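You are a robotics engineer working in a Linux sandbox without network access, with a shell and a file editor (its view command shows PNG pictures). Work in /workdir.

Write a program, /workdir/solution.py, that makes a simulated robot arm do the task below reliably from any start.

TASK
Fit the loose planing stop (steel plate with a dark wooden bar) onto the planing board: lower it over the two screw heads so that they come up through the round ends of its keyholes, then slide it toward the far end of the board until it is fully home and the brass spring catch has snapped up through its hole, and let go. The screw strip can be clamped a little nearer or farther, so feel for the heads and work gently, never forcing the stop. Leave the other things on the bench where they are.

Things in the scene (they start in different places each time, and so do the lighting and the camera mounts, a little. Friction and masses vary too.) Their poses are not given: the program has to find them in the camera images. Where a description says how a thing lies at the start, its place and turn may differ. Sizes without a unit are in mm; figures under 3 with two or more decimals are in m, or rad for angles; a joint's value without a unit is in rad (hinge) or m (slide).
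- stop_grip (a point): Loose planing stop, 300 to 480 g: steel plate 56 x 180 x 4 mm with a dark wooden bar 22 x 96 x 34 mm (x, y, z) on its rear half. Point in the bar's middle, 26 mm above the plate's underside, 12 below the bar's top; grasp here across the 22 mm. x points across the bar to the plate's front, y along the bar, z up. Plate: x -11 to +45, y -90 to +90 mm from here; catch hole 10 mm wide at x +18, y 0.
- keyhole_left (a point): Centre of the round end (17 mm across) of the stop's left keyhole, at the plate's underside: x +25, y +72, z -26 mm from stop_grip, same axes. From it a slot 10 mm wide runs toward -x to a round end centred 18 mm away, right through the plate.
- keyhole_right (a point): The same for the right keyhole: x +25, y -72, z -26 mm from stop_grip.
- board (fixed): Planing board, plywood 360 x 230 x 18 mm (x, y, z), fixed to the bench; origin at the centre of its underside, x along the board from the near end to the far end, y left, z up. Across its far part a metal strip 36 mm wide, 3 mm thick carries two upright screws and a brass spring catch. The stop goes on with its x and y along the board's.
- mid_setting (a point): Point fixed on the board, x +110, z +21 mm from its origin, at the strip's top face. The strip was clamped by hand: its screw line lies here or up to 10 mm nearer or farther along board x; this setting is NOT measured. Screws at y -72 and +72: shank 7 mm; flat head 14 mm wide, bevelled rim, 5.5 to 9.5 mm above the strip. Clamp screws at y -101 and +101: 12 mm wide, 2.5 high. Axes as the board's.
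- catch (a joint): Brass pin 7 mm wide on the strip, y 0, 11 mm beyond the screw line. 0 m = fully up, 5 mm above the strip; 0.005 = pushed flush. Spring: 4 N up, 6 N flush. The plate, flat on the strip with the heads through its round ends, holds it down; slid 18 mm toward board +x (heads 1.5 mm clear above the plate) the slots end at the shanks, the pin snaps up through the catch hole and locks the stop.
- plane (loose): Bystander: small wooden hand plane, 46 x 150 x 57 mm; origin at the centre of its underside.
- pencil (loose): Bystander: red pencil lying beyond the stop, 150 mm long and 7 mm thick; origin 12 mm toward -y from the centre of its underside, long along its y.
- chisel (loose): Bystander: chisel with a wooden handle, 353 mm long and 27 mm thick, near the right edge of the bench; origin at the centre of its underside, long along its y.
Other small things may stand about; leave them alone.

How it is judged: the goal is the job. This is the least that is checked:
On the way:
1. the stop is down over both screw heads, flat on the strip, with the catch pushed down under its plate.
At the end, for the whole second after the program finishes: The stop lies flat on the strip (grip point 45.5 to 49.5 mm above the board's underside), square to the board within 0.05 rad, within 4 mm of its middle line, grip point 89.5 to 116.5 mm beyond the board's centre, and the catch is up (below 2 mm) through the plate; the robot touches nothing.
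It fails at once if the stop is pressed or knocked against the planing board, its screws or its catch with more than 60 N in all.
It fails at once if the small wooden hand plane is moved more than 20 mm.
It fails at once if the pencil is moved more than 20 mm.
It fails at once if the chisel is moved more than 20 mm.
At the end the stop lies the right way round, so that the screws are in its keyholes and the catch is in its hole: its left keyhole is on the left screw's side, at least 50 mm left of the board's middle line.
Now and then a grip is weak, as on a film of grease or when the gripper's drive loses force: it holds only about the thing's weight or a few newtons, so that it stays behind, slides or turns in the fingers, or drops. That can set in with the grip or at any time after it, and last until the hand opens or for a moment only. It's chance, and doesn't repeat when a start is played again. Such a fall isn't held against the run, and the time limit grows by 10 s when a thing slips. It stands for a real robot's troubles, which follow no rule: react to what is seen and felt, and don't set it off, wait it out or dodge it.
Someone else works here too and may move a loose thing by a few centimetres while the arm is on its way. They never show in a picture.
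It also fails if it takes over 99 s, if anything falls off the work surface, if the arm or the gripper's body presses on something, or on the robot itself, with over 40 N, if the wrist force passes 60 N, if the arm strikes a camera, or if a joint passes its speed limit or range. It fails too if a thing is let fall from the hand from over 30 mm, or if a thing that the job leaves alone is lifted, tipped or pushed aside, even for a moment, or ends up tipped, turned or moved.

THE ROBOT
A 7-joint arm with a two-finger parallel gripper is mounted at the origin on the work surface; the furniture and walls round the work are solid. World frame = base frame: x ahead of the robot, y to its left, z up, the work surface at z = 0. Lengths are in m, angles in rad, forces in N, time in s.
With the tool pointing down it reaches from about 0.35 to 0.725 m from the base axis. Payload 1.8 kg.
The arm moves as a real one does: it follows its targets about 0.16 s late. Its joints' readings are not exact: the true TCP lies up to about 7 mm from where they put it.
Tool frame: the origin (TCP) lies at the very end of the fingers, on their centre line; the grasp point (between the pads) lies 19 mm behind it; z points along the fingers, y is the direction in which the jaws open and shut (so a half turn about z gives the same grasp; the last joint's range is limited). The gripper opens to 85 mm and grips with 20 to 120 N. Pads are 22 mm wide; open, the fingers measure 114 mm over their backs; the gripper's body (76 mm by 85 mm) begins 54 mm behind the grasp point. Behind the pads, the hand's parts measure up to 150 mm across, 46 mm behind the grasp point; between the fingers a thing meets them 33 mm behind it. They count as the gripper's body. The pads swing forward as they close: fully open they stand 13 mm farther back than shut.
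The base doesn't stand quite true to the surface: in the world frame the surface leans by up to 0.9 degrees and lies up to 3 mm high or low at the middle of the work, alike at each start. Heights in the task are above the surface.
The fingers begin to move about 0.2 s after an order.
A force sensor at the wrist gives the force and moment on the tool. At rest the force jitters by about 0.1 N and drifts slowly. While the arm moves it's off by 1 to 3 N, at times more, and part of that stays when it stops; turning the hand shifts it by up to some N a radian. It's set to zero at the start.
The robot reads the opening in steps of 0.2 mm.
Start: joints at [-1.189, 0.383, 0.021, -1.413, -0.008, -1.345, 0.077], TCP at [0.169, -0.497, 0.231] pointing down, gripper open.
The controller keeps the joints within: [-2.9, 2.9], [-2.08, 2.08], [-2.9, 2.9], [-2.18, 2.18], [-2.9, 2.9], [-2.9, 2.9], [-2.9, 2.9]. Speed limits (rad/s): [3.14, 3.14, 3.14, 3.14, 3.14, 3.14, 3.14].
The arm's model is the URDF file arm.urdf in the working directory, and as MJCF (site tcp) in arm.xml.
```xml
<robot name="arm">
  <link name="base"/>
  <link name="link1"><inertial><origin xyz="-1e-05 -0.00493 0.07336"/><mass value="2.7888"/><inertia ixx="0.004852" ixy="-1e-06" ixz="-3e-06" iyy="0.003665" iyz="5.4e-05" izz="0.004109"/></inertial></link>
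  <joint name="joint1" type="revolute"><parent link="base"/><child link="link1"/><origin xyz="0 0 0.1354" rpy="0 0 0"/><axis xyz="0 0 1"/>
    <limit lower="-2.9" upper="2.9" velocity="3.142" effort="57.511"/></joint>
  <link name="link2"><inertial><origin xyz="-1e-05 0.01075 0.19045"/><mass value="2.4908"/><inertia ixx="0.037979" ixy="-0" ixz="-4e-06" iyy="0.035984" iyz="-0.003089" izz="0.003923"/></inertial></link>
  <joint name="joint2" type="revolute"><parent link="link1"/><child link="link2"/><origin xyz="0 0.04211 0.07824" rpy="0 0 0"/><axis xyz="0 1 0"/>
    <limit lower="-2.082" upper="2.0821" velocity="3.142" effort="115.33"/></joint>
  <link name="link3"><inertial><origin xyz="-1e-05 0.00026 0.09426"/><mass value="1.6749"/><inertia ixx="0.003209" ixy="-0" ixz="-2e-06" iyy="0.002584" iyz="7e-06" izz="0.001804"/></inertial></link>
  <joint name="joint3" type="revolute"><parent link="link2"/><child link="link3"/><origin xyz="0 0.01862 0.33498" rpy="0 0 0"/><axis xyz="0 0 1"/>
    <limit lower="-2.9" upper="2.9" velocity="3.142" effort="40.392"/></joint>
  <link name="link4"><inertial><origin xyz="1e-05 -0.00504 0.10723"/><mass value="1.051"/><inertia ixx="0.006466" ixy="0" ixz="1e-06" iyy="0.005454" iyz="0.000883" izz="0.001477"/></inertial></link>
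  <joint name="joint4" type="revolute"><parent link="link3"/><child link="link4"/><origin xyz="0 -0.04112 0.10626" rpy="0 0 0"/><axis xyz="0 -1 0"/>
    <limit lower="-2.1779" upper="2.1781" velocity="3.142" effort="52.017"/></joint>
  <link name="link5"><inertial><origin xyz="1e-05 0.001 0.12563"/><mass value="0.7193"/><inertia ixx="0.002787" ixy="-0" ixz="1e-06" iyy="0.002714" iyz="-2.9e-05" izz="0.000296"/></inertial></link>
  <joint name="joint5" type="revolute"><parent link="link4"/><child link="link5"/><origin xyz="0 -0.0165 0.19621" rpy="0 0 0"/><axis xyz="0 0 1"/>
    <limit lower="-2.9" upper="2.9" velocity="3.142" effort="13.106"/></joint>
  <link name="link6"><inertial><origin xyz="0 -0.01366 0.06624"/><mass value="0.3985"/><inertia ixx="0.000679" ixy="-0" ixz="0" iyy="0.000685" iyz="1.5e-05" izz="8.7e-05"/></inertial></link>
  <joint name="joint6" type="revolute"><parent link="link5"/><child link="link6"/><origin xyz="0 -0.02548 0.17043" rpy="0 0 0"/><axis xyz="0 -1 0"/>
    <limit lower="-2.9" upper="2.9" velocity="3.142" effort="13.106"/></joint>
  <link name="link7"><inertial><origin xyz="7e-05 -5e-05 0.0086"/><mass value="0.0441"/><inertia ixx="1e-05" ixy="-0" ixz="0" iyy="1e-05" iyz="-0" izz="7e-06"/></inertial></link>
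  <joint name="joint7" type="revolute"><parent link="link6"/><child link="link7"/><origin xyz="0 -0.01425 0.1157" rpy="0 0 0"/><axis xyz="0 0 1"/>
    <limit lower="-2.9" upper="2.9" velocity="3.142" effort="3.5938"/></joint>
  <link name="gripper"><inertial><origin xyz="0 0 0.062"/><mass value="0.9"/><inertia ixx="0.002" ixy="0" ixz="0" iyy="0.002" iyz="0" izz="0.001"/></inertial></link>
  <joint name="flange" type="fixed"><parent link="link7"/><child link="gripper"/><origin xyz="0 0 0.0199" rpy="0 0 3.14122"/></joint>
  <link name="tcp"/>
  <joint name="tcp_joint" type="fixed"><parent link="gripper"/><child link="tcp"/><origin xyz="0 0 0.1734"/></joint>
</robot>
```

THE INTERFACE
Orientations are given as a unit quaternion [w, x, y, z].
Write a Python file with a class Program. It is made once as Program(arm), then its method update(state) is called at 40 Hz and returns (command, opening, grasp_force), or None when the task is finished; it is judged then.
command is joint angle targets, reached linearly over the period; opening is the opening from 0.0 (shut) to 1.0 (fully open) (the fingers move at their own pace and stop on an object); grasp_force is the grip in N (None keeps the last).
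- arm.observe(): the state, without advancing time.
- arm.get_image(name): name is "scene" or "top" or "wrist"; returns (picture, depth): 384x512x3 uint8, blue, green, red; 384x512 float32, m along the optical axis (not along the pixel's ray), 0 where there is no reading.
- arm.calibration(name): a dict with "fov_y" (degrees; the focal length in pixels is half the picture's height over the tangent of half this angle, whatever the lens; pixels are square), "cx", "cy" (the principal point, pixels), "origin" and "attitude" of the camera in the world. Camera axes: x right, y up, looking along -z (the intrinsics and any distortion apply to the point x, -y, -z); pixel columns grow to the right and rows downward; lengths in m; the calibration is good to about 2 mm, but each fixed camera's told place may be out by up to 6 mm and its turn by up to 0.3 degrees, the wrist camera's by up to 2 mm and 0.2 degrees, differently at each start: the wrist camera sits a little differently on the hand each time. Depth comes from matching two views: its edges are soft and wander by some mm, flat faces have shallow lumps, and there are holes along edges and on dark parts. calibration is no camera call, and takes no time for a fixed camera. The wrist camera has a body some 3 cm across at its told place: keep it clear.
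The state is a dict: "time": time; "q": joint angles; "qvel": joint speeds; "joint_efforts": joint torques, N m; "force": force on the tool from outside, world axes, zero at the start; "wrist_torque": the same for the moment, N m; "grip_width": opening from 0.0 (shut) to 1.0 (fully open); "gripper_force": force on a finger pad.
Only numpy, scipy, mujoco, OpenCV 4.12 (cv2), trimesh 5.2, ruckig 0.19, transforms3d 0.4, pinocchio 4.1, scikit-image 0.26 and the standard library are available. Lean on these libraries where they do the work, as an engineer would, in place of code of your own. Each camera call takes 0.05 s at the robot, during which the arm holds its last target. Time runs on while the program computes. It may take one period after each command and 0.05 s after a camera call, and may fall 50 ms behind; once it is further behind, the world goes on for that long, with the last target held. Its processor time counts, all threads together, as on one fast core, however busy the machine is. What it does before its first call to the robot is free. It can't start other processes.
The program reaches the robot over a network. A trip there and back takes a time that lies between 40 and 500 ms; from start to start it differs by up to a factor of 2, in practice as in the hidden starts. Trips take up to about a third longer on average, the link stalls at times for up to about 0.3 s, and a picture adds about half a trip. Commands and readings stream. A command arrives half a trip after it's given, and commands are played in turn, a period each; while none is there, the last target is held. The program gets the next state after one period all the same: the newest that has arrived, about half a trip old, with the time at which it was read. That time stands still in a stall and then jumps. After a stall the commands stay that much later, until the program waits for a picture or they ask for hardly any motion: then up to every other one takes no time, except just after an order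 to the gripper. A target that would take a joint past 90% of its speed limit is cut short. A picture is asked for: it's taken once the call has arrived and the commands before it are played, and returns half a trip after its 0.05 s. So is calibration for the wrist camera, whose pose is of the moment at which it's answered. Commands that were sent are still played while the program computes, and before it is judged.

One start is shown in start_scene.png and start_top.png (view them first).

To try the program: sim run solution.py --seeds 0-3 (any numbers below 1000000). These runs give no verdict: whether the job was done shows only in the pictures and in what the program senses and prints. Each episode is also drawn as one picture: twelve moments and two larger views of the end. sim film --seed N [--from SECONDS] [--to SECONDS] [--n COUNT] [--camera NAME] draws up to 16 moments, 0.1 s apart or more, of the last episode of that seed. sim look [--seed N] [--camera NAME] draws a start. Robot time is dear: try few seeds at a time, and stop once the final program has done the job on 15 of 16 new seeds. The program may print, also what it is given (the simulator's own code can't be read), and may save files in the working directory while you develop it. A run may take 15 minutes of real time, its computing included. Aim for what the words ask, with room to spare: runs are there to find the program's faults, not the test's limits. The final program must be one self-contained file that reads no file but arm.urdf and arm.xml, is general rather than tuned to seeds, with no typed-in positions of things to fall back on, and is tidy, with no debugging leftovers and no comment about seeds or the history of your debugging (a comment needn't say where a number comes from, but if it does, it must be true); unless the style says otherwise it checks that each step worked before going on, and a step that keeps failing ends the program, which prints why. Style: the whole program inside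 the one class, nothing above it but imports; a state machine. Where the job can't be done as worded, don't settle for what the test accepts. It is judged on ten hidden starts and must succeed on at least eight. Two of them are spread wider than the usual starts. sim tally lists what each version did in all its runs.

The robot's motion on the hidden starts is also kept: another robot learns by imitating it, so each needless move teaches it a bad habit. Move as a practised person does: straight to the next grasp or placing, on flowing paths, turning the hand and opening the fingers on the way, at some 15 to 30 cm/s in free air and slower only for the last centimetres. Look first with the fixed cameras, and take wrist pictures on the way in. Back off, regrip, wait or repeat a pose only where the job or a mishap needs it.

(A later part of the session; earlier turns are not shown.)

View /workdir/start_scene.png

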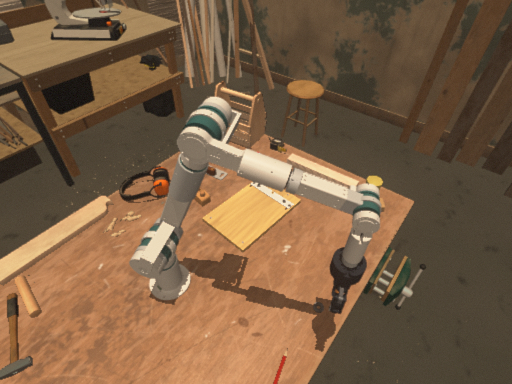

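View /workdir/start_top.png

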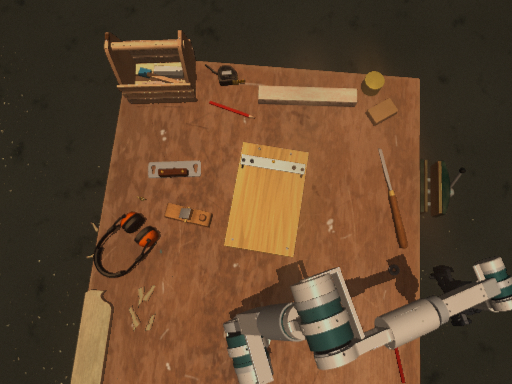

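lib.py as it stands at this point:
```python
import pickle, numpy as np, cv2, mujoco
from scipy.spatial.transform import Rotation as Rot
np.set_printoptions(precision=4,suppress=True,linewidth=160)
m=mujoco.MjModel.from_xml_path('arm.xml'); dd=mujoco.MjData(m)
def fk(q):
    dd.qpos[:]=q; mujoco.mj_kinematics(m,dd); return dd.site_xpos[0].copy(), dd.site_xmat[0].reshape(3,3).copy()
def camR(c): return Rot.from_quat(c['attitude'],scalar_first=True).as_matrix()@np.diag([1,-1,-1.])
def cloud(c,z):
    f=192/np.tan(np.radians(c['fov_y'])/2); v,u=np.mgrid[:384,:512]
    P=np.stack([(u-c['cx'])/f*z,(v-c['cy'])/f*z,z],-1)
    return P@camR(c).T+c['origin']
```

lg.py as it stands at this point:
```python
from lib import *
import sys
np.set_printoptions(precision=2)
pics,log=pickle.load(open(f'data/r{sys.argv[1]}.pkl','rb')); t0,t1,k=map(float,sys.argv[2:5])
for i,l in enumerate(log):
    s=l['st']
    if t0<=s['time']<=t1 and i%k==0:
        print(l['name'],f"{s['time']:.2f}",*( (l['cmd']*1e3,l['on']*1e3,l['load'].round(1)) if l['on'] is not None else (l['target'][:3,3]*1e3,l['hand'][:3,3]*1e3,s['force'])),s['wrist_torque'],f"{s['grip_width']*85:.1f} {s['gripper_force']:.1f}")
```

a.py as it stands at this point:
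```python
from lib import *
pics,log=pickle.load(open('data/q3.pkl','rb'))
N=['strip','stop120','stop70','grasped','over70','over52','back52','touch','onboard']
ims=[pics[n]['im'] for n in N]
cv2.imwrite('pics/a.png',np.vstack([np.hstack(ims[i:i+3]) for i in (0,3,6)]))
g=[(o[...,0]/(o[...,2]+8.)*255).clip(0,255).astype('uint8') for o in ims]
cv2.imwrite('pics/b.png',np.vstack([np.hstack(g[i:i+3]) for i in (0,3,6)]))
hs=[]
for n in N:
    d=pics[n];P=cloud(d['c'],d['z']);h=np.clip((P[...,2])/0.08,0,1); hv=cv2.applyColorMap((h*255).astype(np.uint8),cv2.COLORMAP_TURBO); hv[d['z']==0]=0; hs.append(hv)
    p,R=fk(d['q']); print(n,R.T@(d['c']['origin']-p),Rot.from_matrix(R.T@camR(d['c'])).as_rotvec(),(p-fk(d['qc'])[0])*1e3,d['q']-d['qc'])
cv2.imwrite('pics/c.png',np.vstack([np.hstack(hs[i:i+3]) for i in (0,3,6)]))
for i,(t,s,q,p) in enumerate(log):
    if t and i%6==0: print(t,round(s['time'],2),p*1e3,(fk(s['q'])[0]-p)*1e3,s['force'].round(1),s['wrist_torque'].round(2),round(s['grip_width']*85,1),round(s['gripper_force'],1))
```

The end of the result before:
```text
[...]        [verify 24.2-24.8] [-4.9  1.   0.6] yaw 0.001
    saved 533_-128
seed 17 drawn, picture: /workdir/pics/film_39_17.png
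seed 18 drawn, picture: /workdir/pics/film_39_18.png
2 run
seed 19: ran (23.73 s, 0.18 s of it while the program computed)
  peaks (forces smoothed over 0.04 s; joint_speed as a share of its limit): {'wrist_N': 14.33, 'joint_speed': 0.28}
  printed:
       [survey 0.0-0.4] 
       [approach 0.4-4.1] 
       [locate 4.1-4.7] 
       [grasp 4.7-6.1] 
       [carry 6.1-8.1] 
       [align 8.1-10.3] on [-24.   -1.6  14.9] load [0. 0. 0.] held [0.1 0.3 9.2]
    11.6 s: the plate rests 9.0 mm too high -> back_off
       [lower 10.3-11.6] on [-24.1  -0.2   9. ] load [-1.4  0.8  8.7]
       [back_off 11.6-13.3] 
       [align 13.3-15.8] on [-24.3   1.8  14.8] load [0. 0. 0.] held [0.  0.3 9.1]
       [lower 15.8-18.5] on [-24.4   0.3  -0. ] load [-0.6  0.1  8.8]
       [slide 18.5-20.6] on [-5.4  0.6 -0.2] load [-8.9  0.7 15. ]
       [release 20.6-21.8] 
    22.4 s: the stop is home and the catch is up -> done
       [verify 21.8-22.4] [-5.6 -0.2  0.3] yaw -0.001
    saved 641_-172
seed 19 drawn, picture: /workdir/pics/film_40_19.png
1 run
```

```bash
cd /workdir; python - <<'E'
from lib import *
for f in ('598_-175','598_-176'):
    pics,log=pickle.load(open(f'data/r{f}.pkl','rb'))
    for l in log:
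        if np.linalg.norm(l['st']['force'])>22 and l['st']['time']<20: print(f,l['name'],round(l['st']['time'],2),l['st']['force'],l['on']*1e3,round(l['st']['grip_width']*85))
E
python lg.py 598_-175 10.2 11.6 2; sim film --seed 17 --from 10.3 --to 11.6 --n 12 --camera wrist
```

```text
598_-175 search 10.83 [-5.82    0.3915 21.8697] [-27.5689  -1.9392  25.1739] 22
598_-175 search 10.87 [-15.6297   3.4794  28.3324] [-29.5519  -2.5571  25.1479] 17
598_-175 search 10.89 [-20.319    6.1142  33.3646] [-31.2831  -2.7488  25.1201] 13
598_-175 search 10.9 [-21.7157   6.3918  35.5194] [-31.8271  -2.814   25.0934] 12
598_-175 search 10.93 [-25.0707   8.6911  38.6928] [-33.5097  -2.9588  25.0281] 8
598_-175 search 10.96 [-30.421  11.184  39.034] [-35.7374  -3.1584  24.9881] 3
598_-175 search 10.98 [-32.2043  11.7475  40.3841] [-36.9345  -3.267   24.8476] 1
598_-175 search 11.01 [-31.6819  11.5712  40.5238] [-37.0783  -3.3551  24.8805] 0
598_-175 search 11.04 [-31.3553  11.7339  40.8964] [-37.0161  -3.3885  24.9375] 0
598_-175 search 11.07 [-31.1525  11.6897  40.3404] [-37.0165  -3.4143  24.9376] 0
598_-175 search 11.07 [-31.1085  11.4221  40.8469] [-37.0131  -3.4242  24.9421] 0
598_-175 search 11.11 [-30.7105  11.0227  39.8382] [-37.0567  -3.4223  24.9355] 0
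598_-175 search 11.13 [-24.8986   9.4643  38.2601] [-36.0731  -3.4176  24.925 ] 3
598_-175 search 11.16 [-18.7852   6.5477  32.9928] [-34.574   -3.3625  25.0551] 6
598_-175 search 11.18 [-14.2506   4.8421  28.5304] [-32.9481  -3.3124  25.173 ] 10
598_-176 search 10.47 [-7.8273  0.5973 22.7347] [-27.9483  -2.4419  25.0521] 21
598_-176 search 10.48 [-12.8603   3.0876  27.8623] [-28.7921  -3.0103  25.0541] 18
598_-176 search 10.52 [-18.4041   4.0527  29.7181] [-31.0845  -3.3586  25.0299] 13
598_-176 search 10.54 [-22.9265   6.8698  37.2949] [-32.7726  -3.5266  24.9264] 10
598_-176 search 10.57 [-26.7833   8.0745  36.0099] [-35.031   -3.7437  24.89  ] 5
598_-176 search 10.6 [-31.4604  11.4299  40.2268] [-36.4639  -3.8689  24.797 ] 1
598_-176 search 10.62 [-30.9678  11.0357  38.577 ] [-36.8561  -3.9392  24.7563] 0
598_-176 search 10.64 [-31.1134  10.3238  38.9995] [-36.91    -3.9735  24.7639] 0
598_-176 search 10.67 [-30.8025  10.9007  39.4245] [-36.8984  -4.0148  24.7755] 0
598_-176 search 10.69 [-30.9023  10.7659  39.1546] [-36.8999  -4.0086  24.7624] 0
598_-176 search 10.72 [-30.9205  10.8756  39.4284] [-36.8987  -3.9996  24.7498] 0
598_-176 search 10.74 [-30.5503  10.6418  39.2455] [-36.9185  -4.0217  24.7527] 0
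598_-176 search 10.77 [-30.0354  10.7879  38.7225] [-36.951   -4.0158  24.7429] 0
598_-176 search 10.79 [-24.7268   9.3088  37.0496] [-35.8732  -3.9712  24.8116] 3
598_-176 search 10.82 [-18.5985   6.864   32.815 ] [-34.377   -3.9091  24.9281] 6
598_-176 search 10.84 [-13.4999   4.5132  27.4138] [-32.7491  -3.8703  25.0653] 10
align 10.24 [-32.01   0.78  29.86] [-88.38   7.56  30.38] [-0.6  0.3  0.2] [ 0.11  0.14 -0.09] 21.2 41.7
align 10.28 [-25.96   0.03  27.39] [-86.46   7.35  30.35] [-0.4  0.2  0.2] [ 0.1   0.13 -0.09] 21.2 41.7
align 10.32 [-25.06  -0.05  21.77] [-82.72   7.1   30.33] [-0.9  0.2 -0.1] [ 0.11  0.15 -0.1 ] 21.2 41.7
align 10.38 [-25.02  -0.02  17.57] [-77.81   6.61  30.3 ] [-1.3 -0.2  0.5] [ 0.11  0.12 -0.08] 21.2 41.7
align 10.43 [-25.01  -0.01  15.11] [-70.85   5.76  30.29] [-1.3 -0.4  0.6] [ 0.12  0.11 -0.09] 21.2 41.7
align 10.47 [-25.    -0.    14.24] [-65.35   5.07  30.27] [-0.8 -0.1 -0.5] [ 0.11  0.07 -0.09] 21.2 41.7
align 10.53 [-25.    -0.01  14.48] [-56.61   3.53  31.05] [-0.5  0.1  1.4] [ 0.11 -0.   -0.09] 27.0 0.0
align 10.59 [-25.    -0.01  14.72] [-47.23   1.85  31.94] [-0.1  0.   4.8] [ 0.07 -0.03 -0.09] 35.7 0.0
search 10.63 [-25.    -0.01  14.8 ] [-40.92   1.58  31.69] [0.4 0.3 5.2] [ 0.12 -0.05 -0.1 ] 41.4 0.0
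search 10.68 [-25.01  -0.01  15.39] [-33.87   0.34  30.66] [0.1 0.4 4.8] [ 0.09 -0.03 -0.08] 42.5 0.0
search 10.73 [-25.02  -0.02  16.97] [-27.87  -0.52  28.19] [ 0.7 -0.2  5. ] [ 0.07 -0.12 -0.08] 36.7 0.0
search 10.78 [-25.07  -0.03  20.04] [-26.9   -0.63  24.89] [1.3 0.2 8.4] [ 0.34  0.09 -0.12] 29.3 11.1
search 10.83 [-25.2   -0.05  24.85] [-27.57  -1.94  25.17] [-2.4  1.7 17.3] [ 0.95  1.99 -0.22] 21.9 10.6
search 10.89 [-25.5   -0.04  31.41] [-31.28  -2.75  25.12] [-12.3   3.9  28.9] [ 1.58  4.13 -0.28] 13.2 15.9
search 10.93 [-26.13  -0.01  39.58] [-33.51  -2.96  25.03] [-21.4   6.5  38.3] [ 2.14  5.28 -0.28] 8.3 18.4
search 10.98 [-27.24   0.09  48.89] [-36.93  -3.27  24.85] [-28.4   9.1  42.7] [ 2.89  6.35 -0.25] 0.9 20.0
search 11.04 [-29.05   0.28  58.79] [-37.02  -3.39  24.94] [-32.6  10.7  44.5] [ 2.65  6.61 -0.26] 0.4 19.5
search 11.07 [-31.79   0.59  68.67] [-37.01  -3.42  24.94] [-32.5  10.8  45. ] [ 2.71  6.48 -0.26] 0.4 19.4
search 11.13 [-35.68   1.07  77.8 ] [-36.07  -3.42  24.93] [-30.6  10.3  44.1] [ 2.31  5.51 -0.25] 2.8 19.3
search 11.18 [-40.78   1.72  85.32] [-32.95  -3.31  25.17] [-23.    8.1  39.2] [ 1.5   3.11 -0.22] 9.8 14.2
search 11.23 [-46.63   2.49  90.43] [-29.52  -3.17  25.35] [-13.1   4.3  28.3] [ 0.62  1.6  -0.16] 17.4 7.5
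search 11.29 [-52.1    3.21  93.05] [-25.15  -1.58  25.76] [-5.3  0.7 14.5] [-0.07  0.06 -0.07] 26.1 0.0
search 11.34 [-56.32   3.78  94.05] [-23.78   3.4   28.45] [0.2 0.4 5. ] [ 0.32 -0.09 -0.08] 33.5 0.0
search 11.38 [-58.94   4.14  94.31] [-26.67   0.31  34.19] [1.  0.1 2.5] [ 0.02  0.03 -0.11] 39.7 0.0
search 11.43 [-60.22   4.31  94.36] [-27.86   1.3   42.86] [-0.1 -1.6  3.7] [ 0.11  0.   -0.09] 47.1 0.0
search 11.47 [-60.63   4.37  94.36] [-28.37   2.43  50.16] [ 0.1 -0.3  4.7] [ 0.2  -0.06 -0.09] 53.1 0.0
search 11.53 [-60.66   4.37  94.36] [-30.17   0.27  61.19] [0.2 0.4 4.5] [ 0.01 -0.12 -0.06] 59.2 0.0
search 11.58 [-60.66   4.37  94.36] [-33.06   1.68  70.48] [-0.6 -0.5  4.8] [ 0.15 -0.01 -0.09] 59.6 0.0
picture: /workdir/pics/part_1_17.png
```

```bash
cd /workdir; awk 'length>110' solution.py; sim run solution.py --seeds 200-207 | grep -v drawn
```

```text
seed 200: ran (20.3 s, 0.17 s of it while the program computed)
  peaks (forces smoothed over 0.04 s; joint_speed as a share of its limit): {'wrist_N': 18.48, 'joint_speed': 0.25}
  printed:
    18.9 s: the stop is home and the catch is up -> done
seed 201: ran (20.93 s, 0.19 s of it while the program computed)
  peaks (forces smoothed over 0.04 s; joint_speed as a share of its limit): {'wrist_N': 17.82, 'joint_speed': 0.25}
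  printed:
    19.5 s: the stop is home and the catch is up -> done
seed 202: ran (19.93 s, 0.18 s of it while the program computed)
  peaks (forces smoothed over 0.04 s; joint_speed as a share of its limit): {'wrist_N': 19.56, 'joint_speed': 0.29}
  printed:
    18.5 s: the stop is home and the catch is up -> done
seed 203: ran (18.01 s, 0.19 s of it while the program computed)
  peaks (forces smoothed over 0.04 s; joint_speed as a share of its limit): {'wrist_N': 18.01, 'joint_speed': 0.26}; upsets: ['stop was moved 23 mm at 3.5 s']
  printed:
    16.6 s: the stop is home and the catch is up -> done
seed 204: ran (18.33 s, 0.14 s of it while the program computed)
  peaks (forces smoothed over 0.04 s; joint_speed as a share of its limit): {'wrist_N': 16.46, 'joint_speed': 0.24}
  printed:
    16.9 s: the stop is home and the catch is up -> done
seed 205: ran (20.06 s, 0.23 s of it while the program computed)
  peaks (forces smoothed over 0.04 s; joint_speed as a share of its limit): {'wrist_N': 15.86, 'joint_speed': 0.29}; upsets: ['stop was moved 21 mm at 3.8 s']
  printed:
    18.6 s: the stop is home and the catch is up -> done
seed 206: ran (18.1 s, 0.16 s of it while the program computed)
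  peaks (forces smoothed over 0.04 s; joint_speed as a share of its limit): {'wrist_N': 19.12, 'joint_speed': 0.24}; upsets: ['stop was moved 22 mm at 3.4 s']
  printed:
    16.7 s: the stop is home and the catch is up -> done
seed 207: ran (18.93 s, 0.18 s of it while the program computed)
  peaks (forces smoothed over 0.04 s; joint_speed as a share of its limit): {'wrist_N': 15.07, 'joint_speed': 0.3}; upsets: ['stop was moved 16 mm at 3.3 s']
  printed:
    17.5 s: the stop is home and the catch is up -> done
8 run
```

```bash
cd /workdir; sim run solution.py --seeds 208-215 | grep -v drawn; python - <<'E'
import glob,cv2,numpy as np
W=[];T=[]
for s in range(200,216):
    im=cv2.imread(glob.glob(f'pics/film_*_{s}.png')[0]); w=im[676:1090,180:460].copy(); cv2.putText(w,str(s),(5,20),0,.6,(255,255,255),2); W.append(w); T.append(im[700:1050,660:1120])
cv2.imwrite('pics/a.png',np.vstack([np.hstack(W[i:i+8]) for i in (0,8)])); cv2.imwrite('pics/b.png',np.vstack([np.hstack(T[i:i+4]) for i in (0,4,8,12)]))
E
sim tally solution.py
```

View /workdir/pics/a.png

View /workdir/pics/b.png

```text
seed 208: ran (19.61 s, 0.2 s of it while the program computed)
  peaks (forces smoothed over 0.04 s; joint_speed as a share of its limit): {'wrist_N': 18.79, 'joint_speed': 0.24}
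  printed:
    18.2 s: the stop is home and the catch is up -> done
seed 209: ran (21.2 s, 0.23 s of it while the program computed)
  peaks (forces smoothed over 0.04 s; joint_speed as a share of its limit): {'wrist_N': 17.06, 'joint_speed': 0.26}
  printed:
    19.8 s: the stop is home and the catch is up -> done
seed 210: ran (20.57 s, 0.24 s of it while the program computed)
  peaks (forces smoothed over 0.04 s; joint_speed as a share of its limit): {'wrist_N': 21.19, 'joint_speed': 0.26}; upsets: ['stop was moved 23 mm at 3.9 s']
  printed:
    19.2 s: the stop is home and the catch is up -> done
seed 211: ran (19.02 s, 0.23 s of it while the program computed)
  peaks (forces smoothed over 0.04 s; joint_speed as a share of its limit): {'wrist_N': 15.24, 'joint_speed': 0.29}; upsets: ['stop was moved 22 mm at 3.9 s']
  printed:
    17.6 s: the stop is home and the catch is up -> done
seed 212: ran (18.27 s, 0.23 s of it while the program computed)
  peaks (forces smoothed over 0.04 s; joint_speed as a share of its limit): {'wrist_N': 16.04, 'joint_speed': 0.34}
  printed:
    16.8 s: the stop is home and the catch is up -> done
seed 213: ran (18.88 s, 0.19 s of it while the program computed)
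  peaks (forces smoothed over 0.04 s; joint_speed as a share of its limit): {'wrist_N': 16.48, 'joint_speed': 0.29}
  printed:
    17.5 s: the stop is home and the catch is up -> done
seed 214: ran (18.71 s, 0.18 s of it while the program computed)
  peaks (forces smoothed over 0.04 s; joint_speed as a share of its limit): {'wrist_N': 17.9, 'joint_speed': 0.53}; upsets: ['stop was moved 24 mm at 3.3 s']
  printed:
    17.3 s: the stop is home and the catch is up -> done
seed 215: ran (19.77 s, 0.17 s of it while the program computed)
  peaks (forces smoothed over 0.04 s; joint_speed as a share of its limit): {'wrist_N': 19.78, 'joint_speed': 0.36}; upsets: ['stop was moved 25 mm at 3.3 s']
  printed:
    18.4 s: the stop is home and the catch is up -> done
8 run
versions 1-7: 21 runs
version 8, inj_edge.py: 1 runs, on seeds 11; peak wrist force 18 N, highest fall 34 mm, largest shift of a thing to be left alone 0 mm
version 9, inj_heads.py: 1 runs, on seeds 12; peak wrist force 21 N, highest fall 11 mm, largest shift of a thing to be left alone 0 mm
version 10, inj_entry.py: 1 runs, on seeds 13; peak wrist force 23 N, highest fall 0 mm, largest shift of a thing to be left alone 0 mm
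version 11, inj_miss.py: 1 runs, on seeds 14; peak wrist force 18 N, highest fall 0 mm, largest shift of a thing to be left alone 0 mm
version 12, inj_tilt.py: 1 runs, on seeds 15; peak wrist force 16 N, highest fall 6 mm, largest shift of a thing to be left alone 0 mm
version 13, inj_slid.py: 1 runs, on seeds 16; peak wrist force 12 N, highest fall 0 mm, largest shift of a thing to be left alone 0 mm
version 14, solution.py: 8 runs, on seeds 100-107; peak wrist force 18 N, highest fall 0 mm, largest shift of a thing to be left alone 0 mm
version 15, inj_stick.py: 1 runs, on seeds 3; peak wrist force 21 N, highest fall 0 mm, largest shift of a thing to be left alone 0 mm
version 16, inj_across.py: 1 runs, on seeds 17; peak wrist force 52 N, highest fall 19 mm, largest shift of a thing to be left alone 0 mm
version 17, inj_across.py: 2 runs, on seeds 17-18; peak wrist force 53 N, highest fall 20 mm, largest shift of a thing to be left alone 0 mm
version 18, inj_miss.py: 1 runs, on seeds 19; peak wrist force 14 N, highest fall 0 mm, largest shift of a thing to be left alone 0 mm
version 19, solution.py as it stands: 16 runs, on seeds 200-215; peak wrist force 21 N, highest fall 0 mm, largest shift of a thing to be left alone 0 mm
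```

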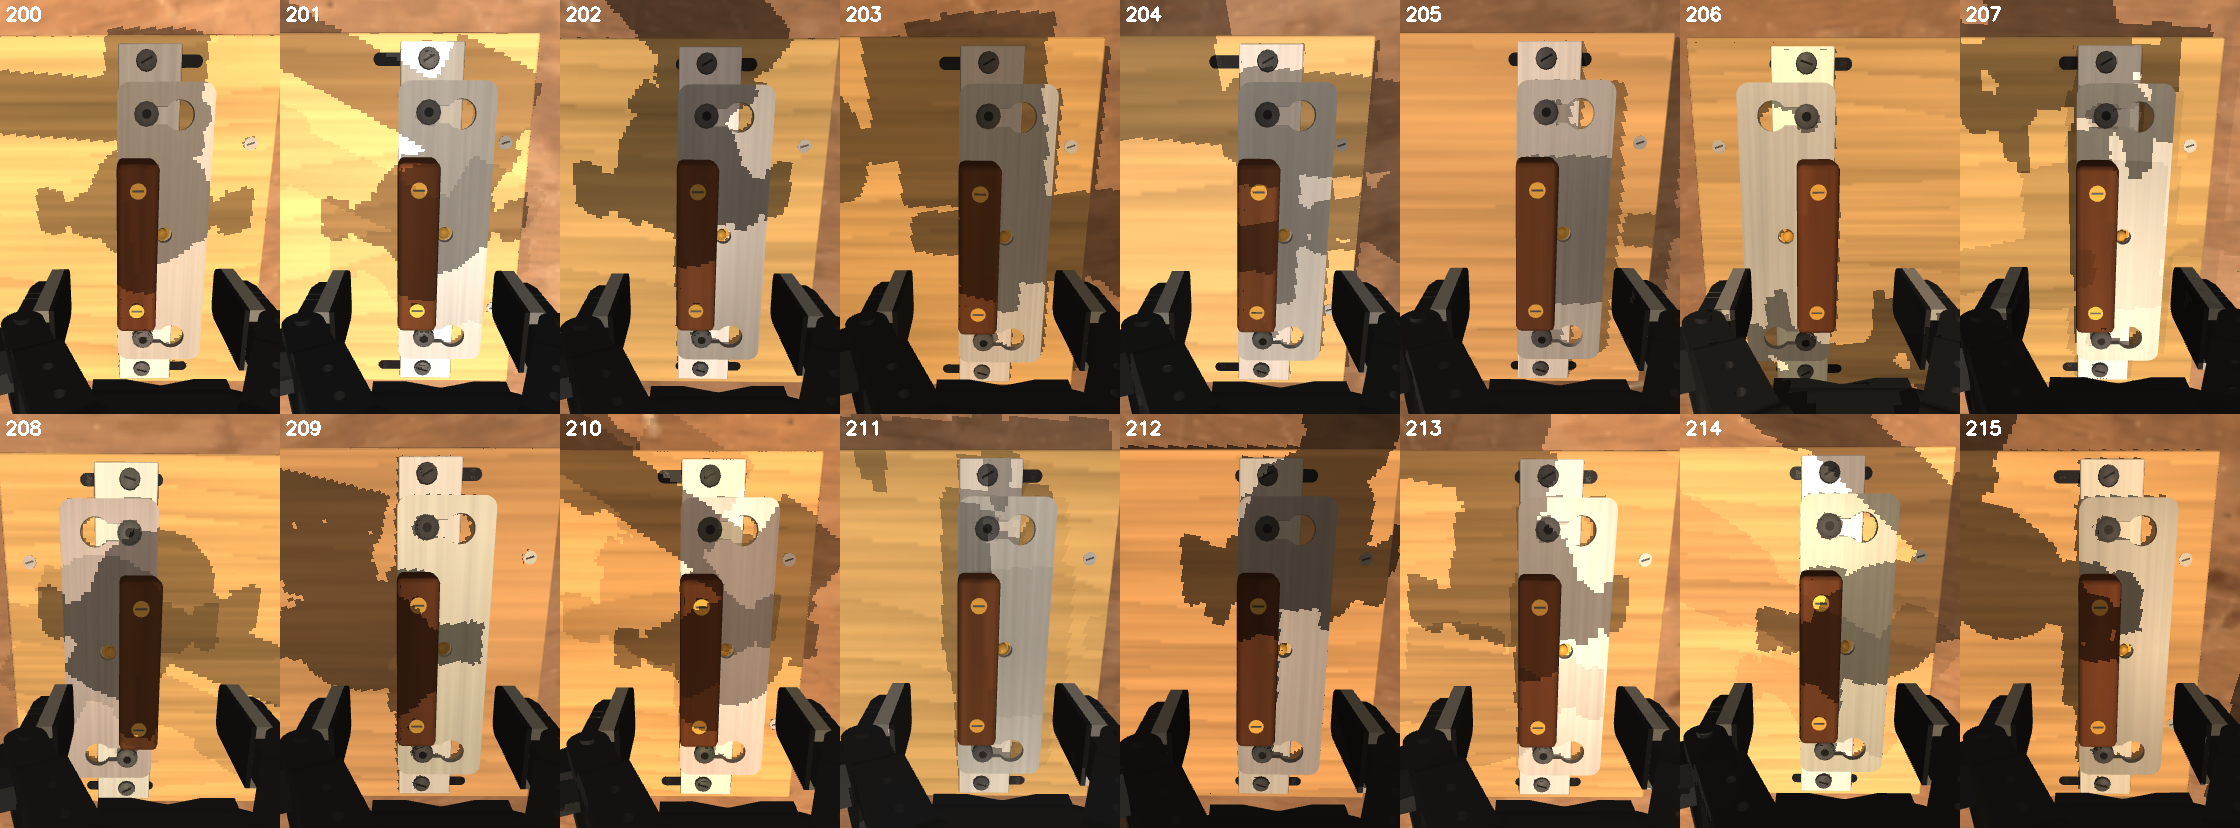

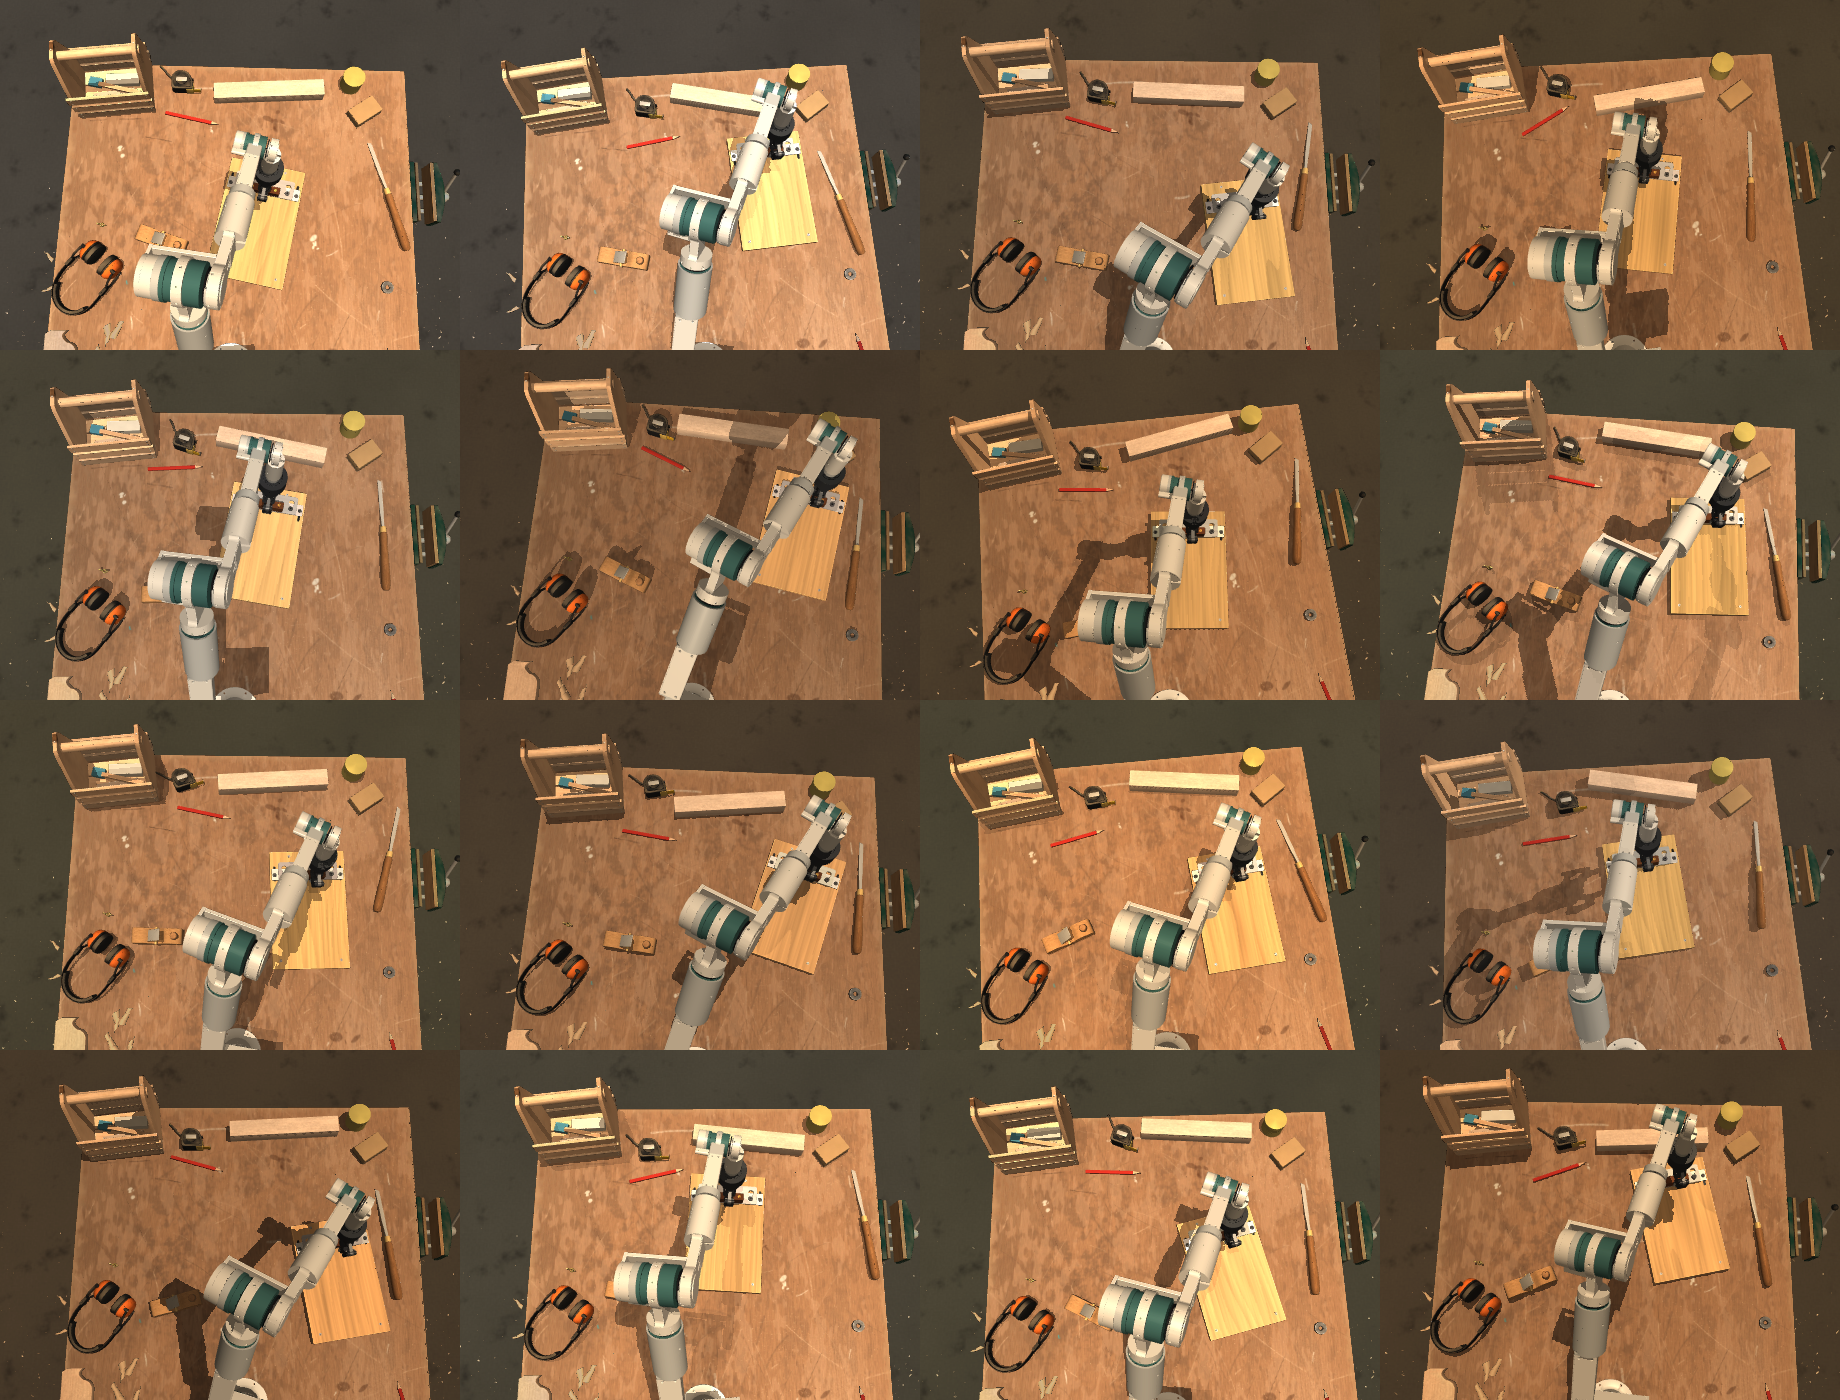

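```bash
cd /workdir; rm -rf data __pycache__ a.py b.py c.py t.py v.py k.py lg.py ed.py lib.py off.py dbg.py probe.py probe2.py inj*.py inj.txt inj2.txt wrap.txt; ls; sim tally solution.py | tail -1
```

```text
arm.urdf
arm.xml
pics
solution.py
start_scene.png
start_top.png
version 19, solution.py as it stands: 16 runs, on seeds 200-215; peak wrist force 21 N, highest fall 0 mm, largest shift of a thing to be left alone 0 mm
```

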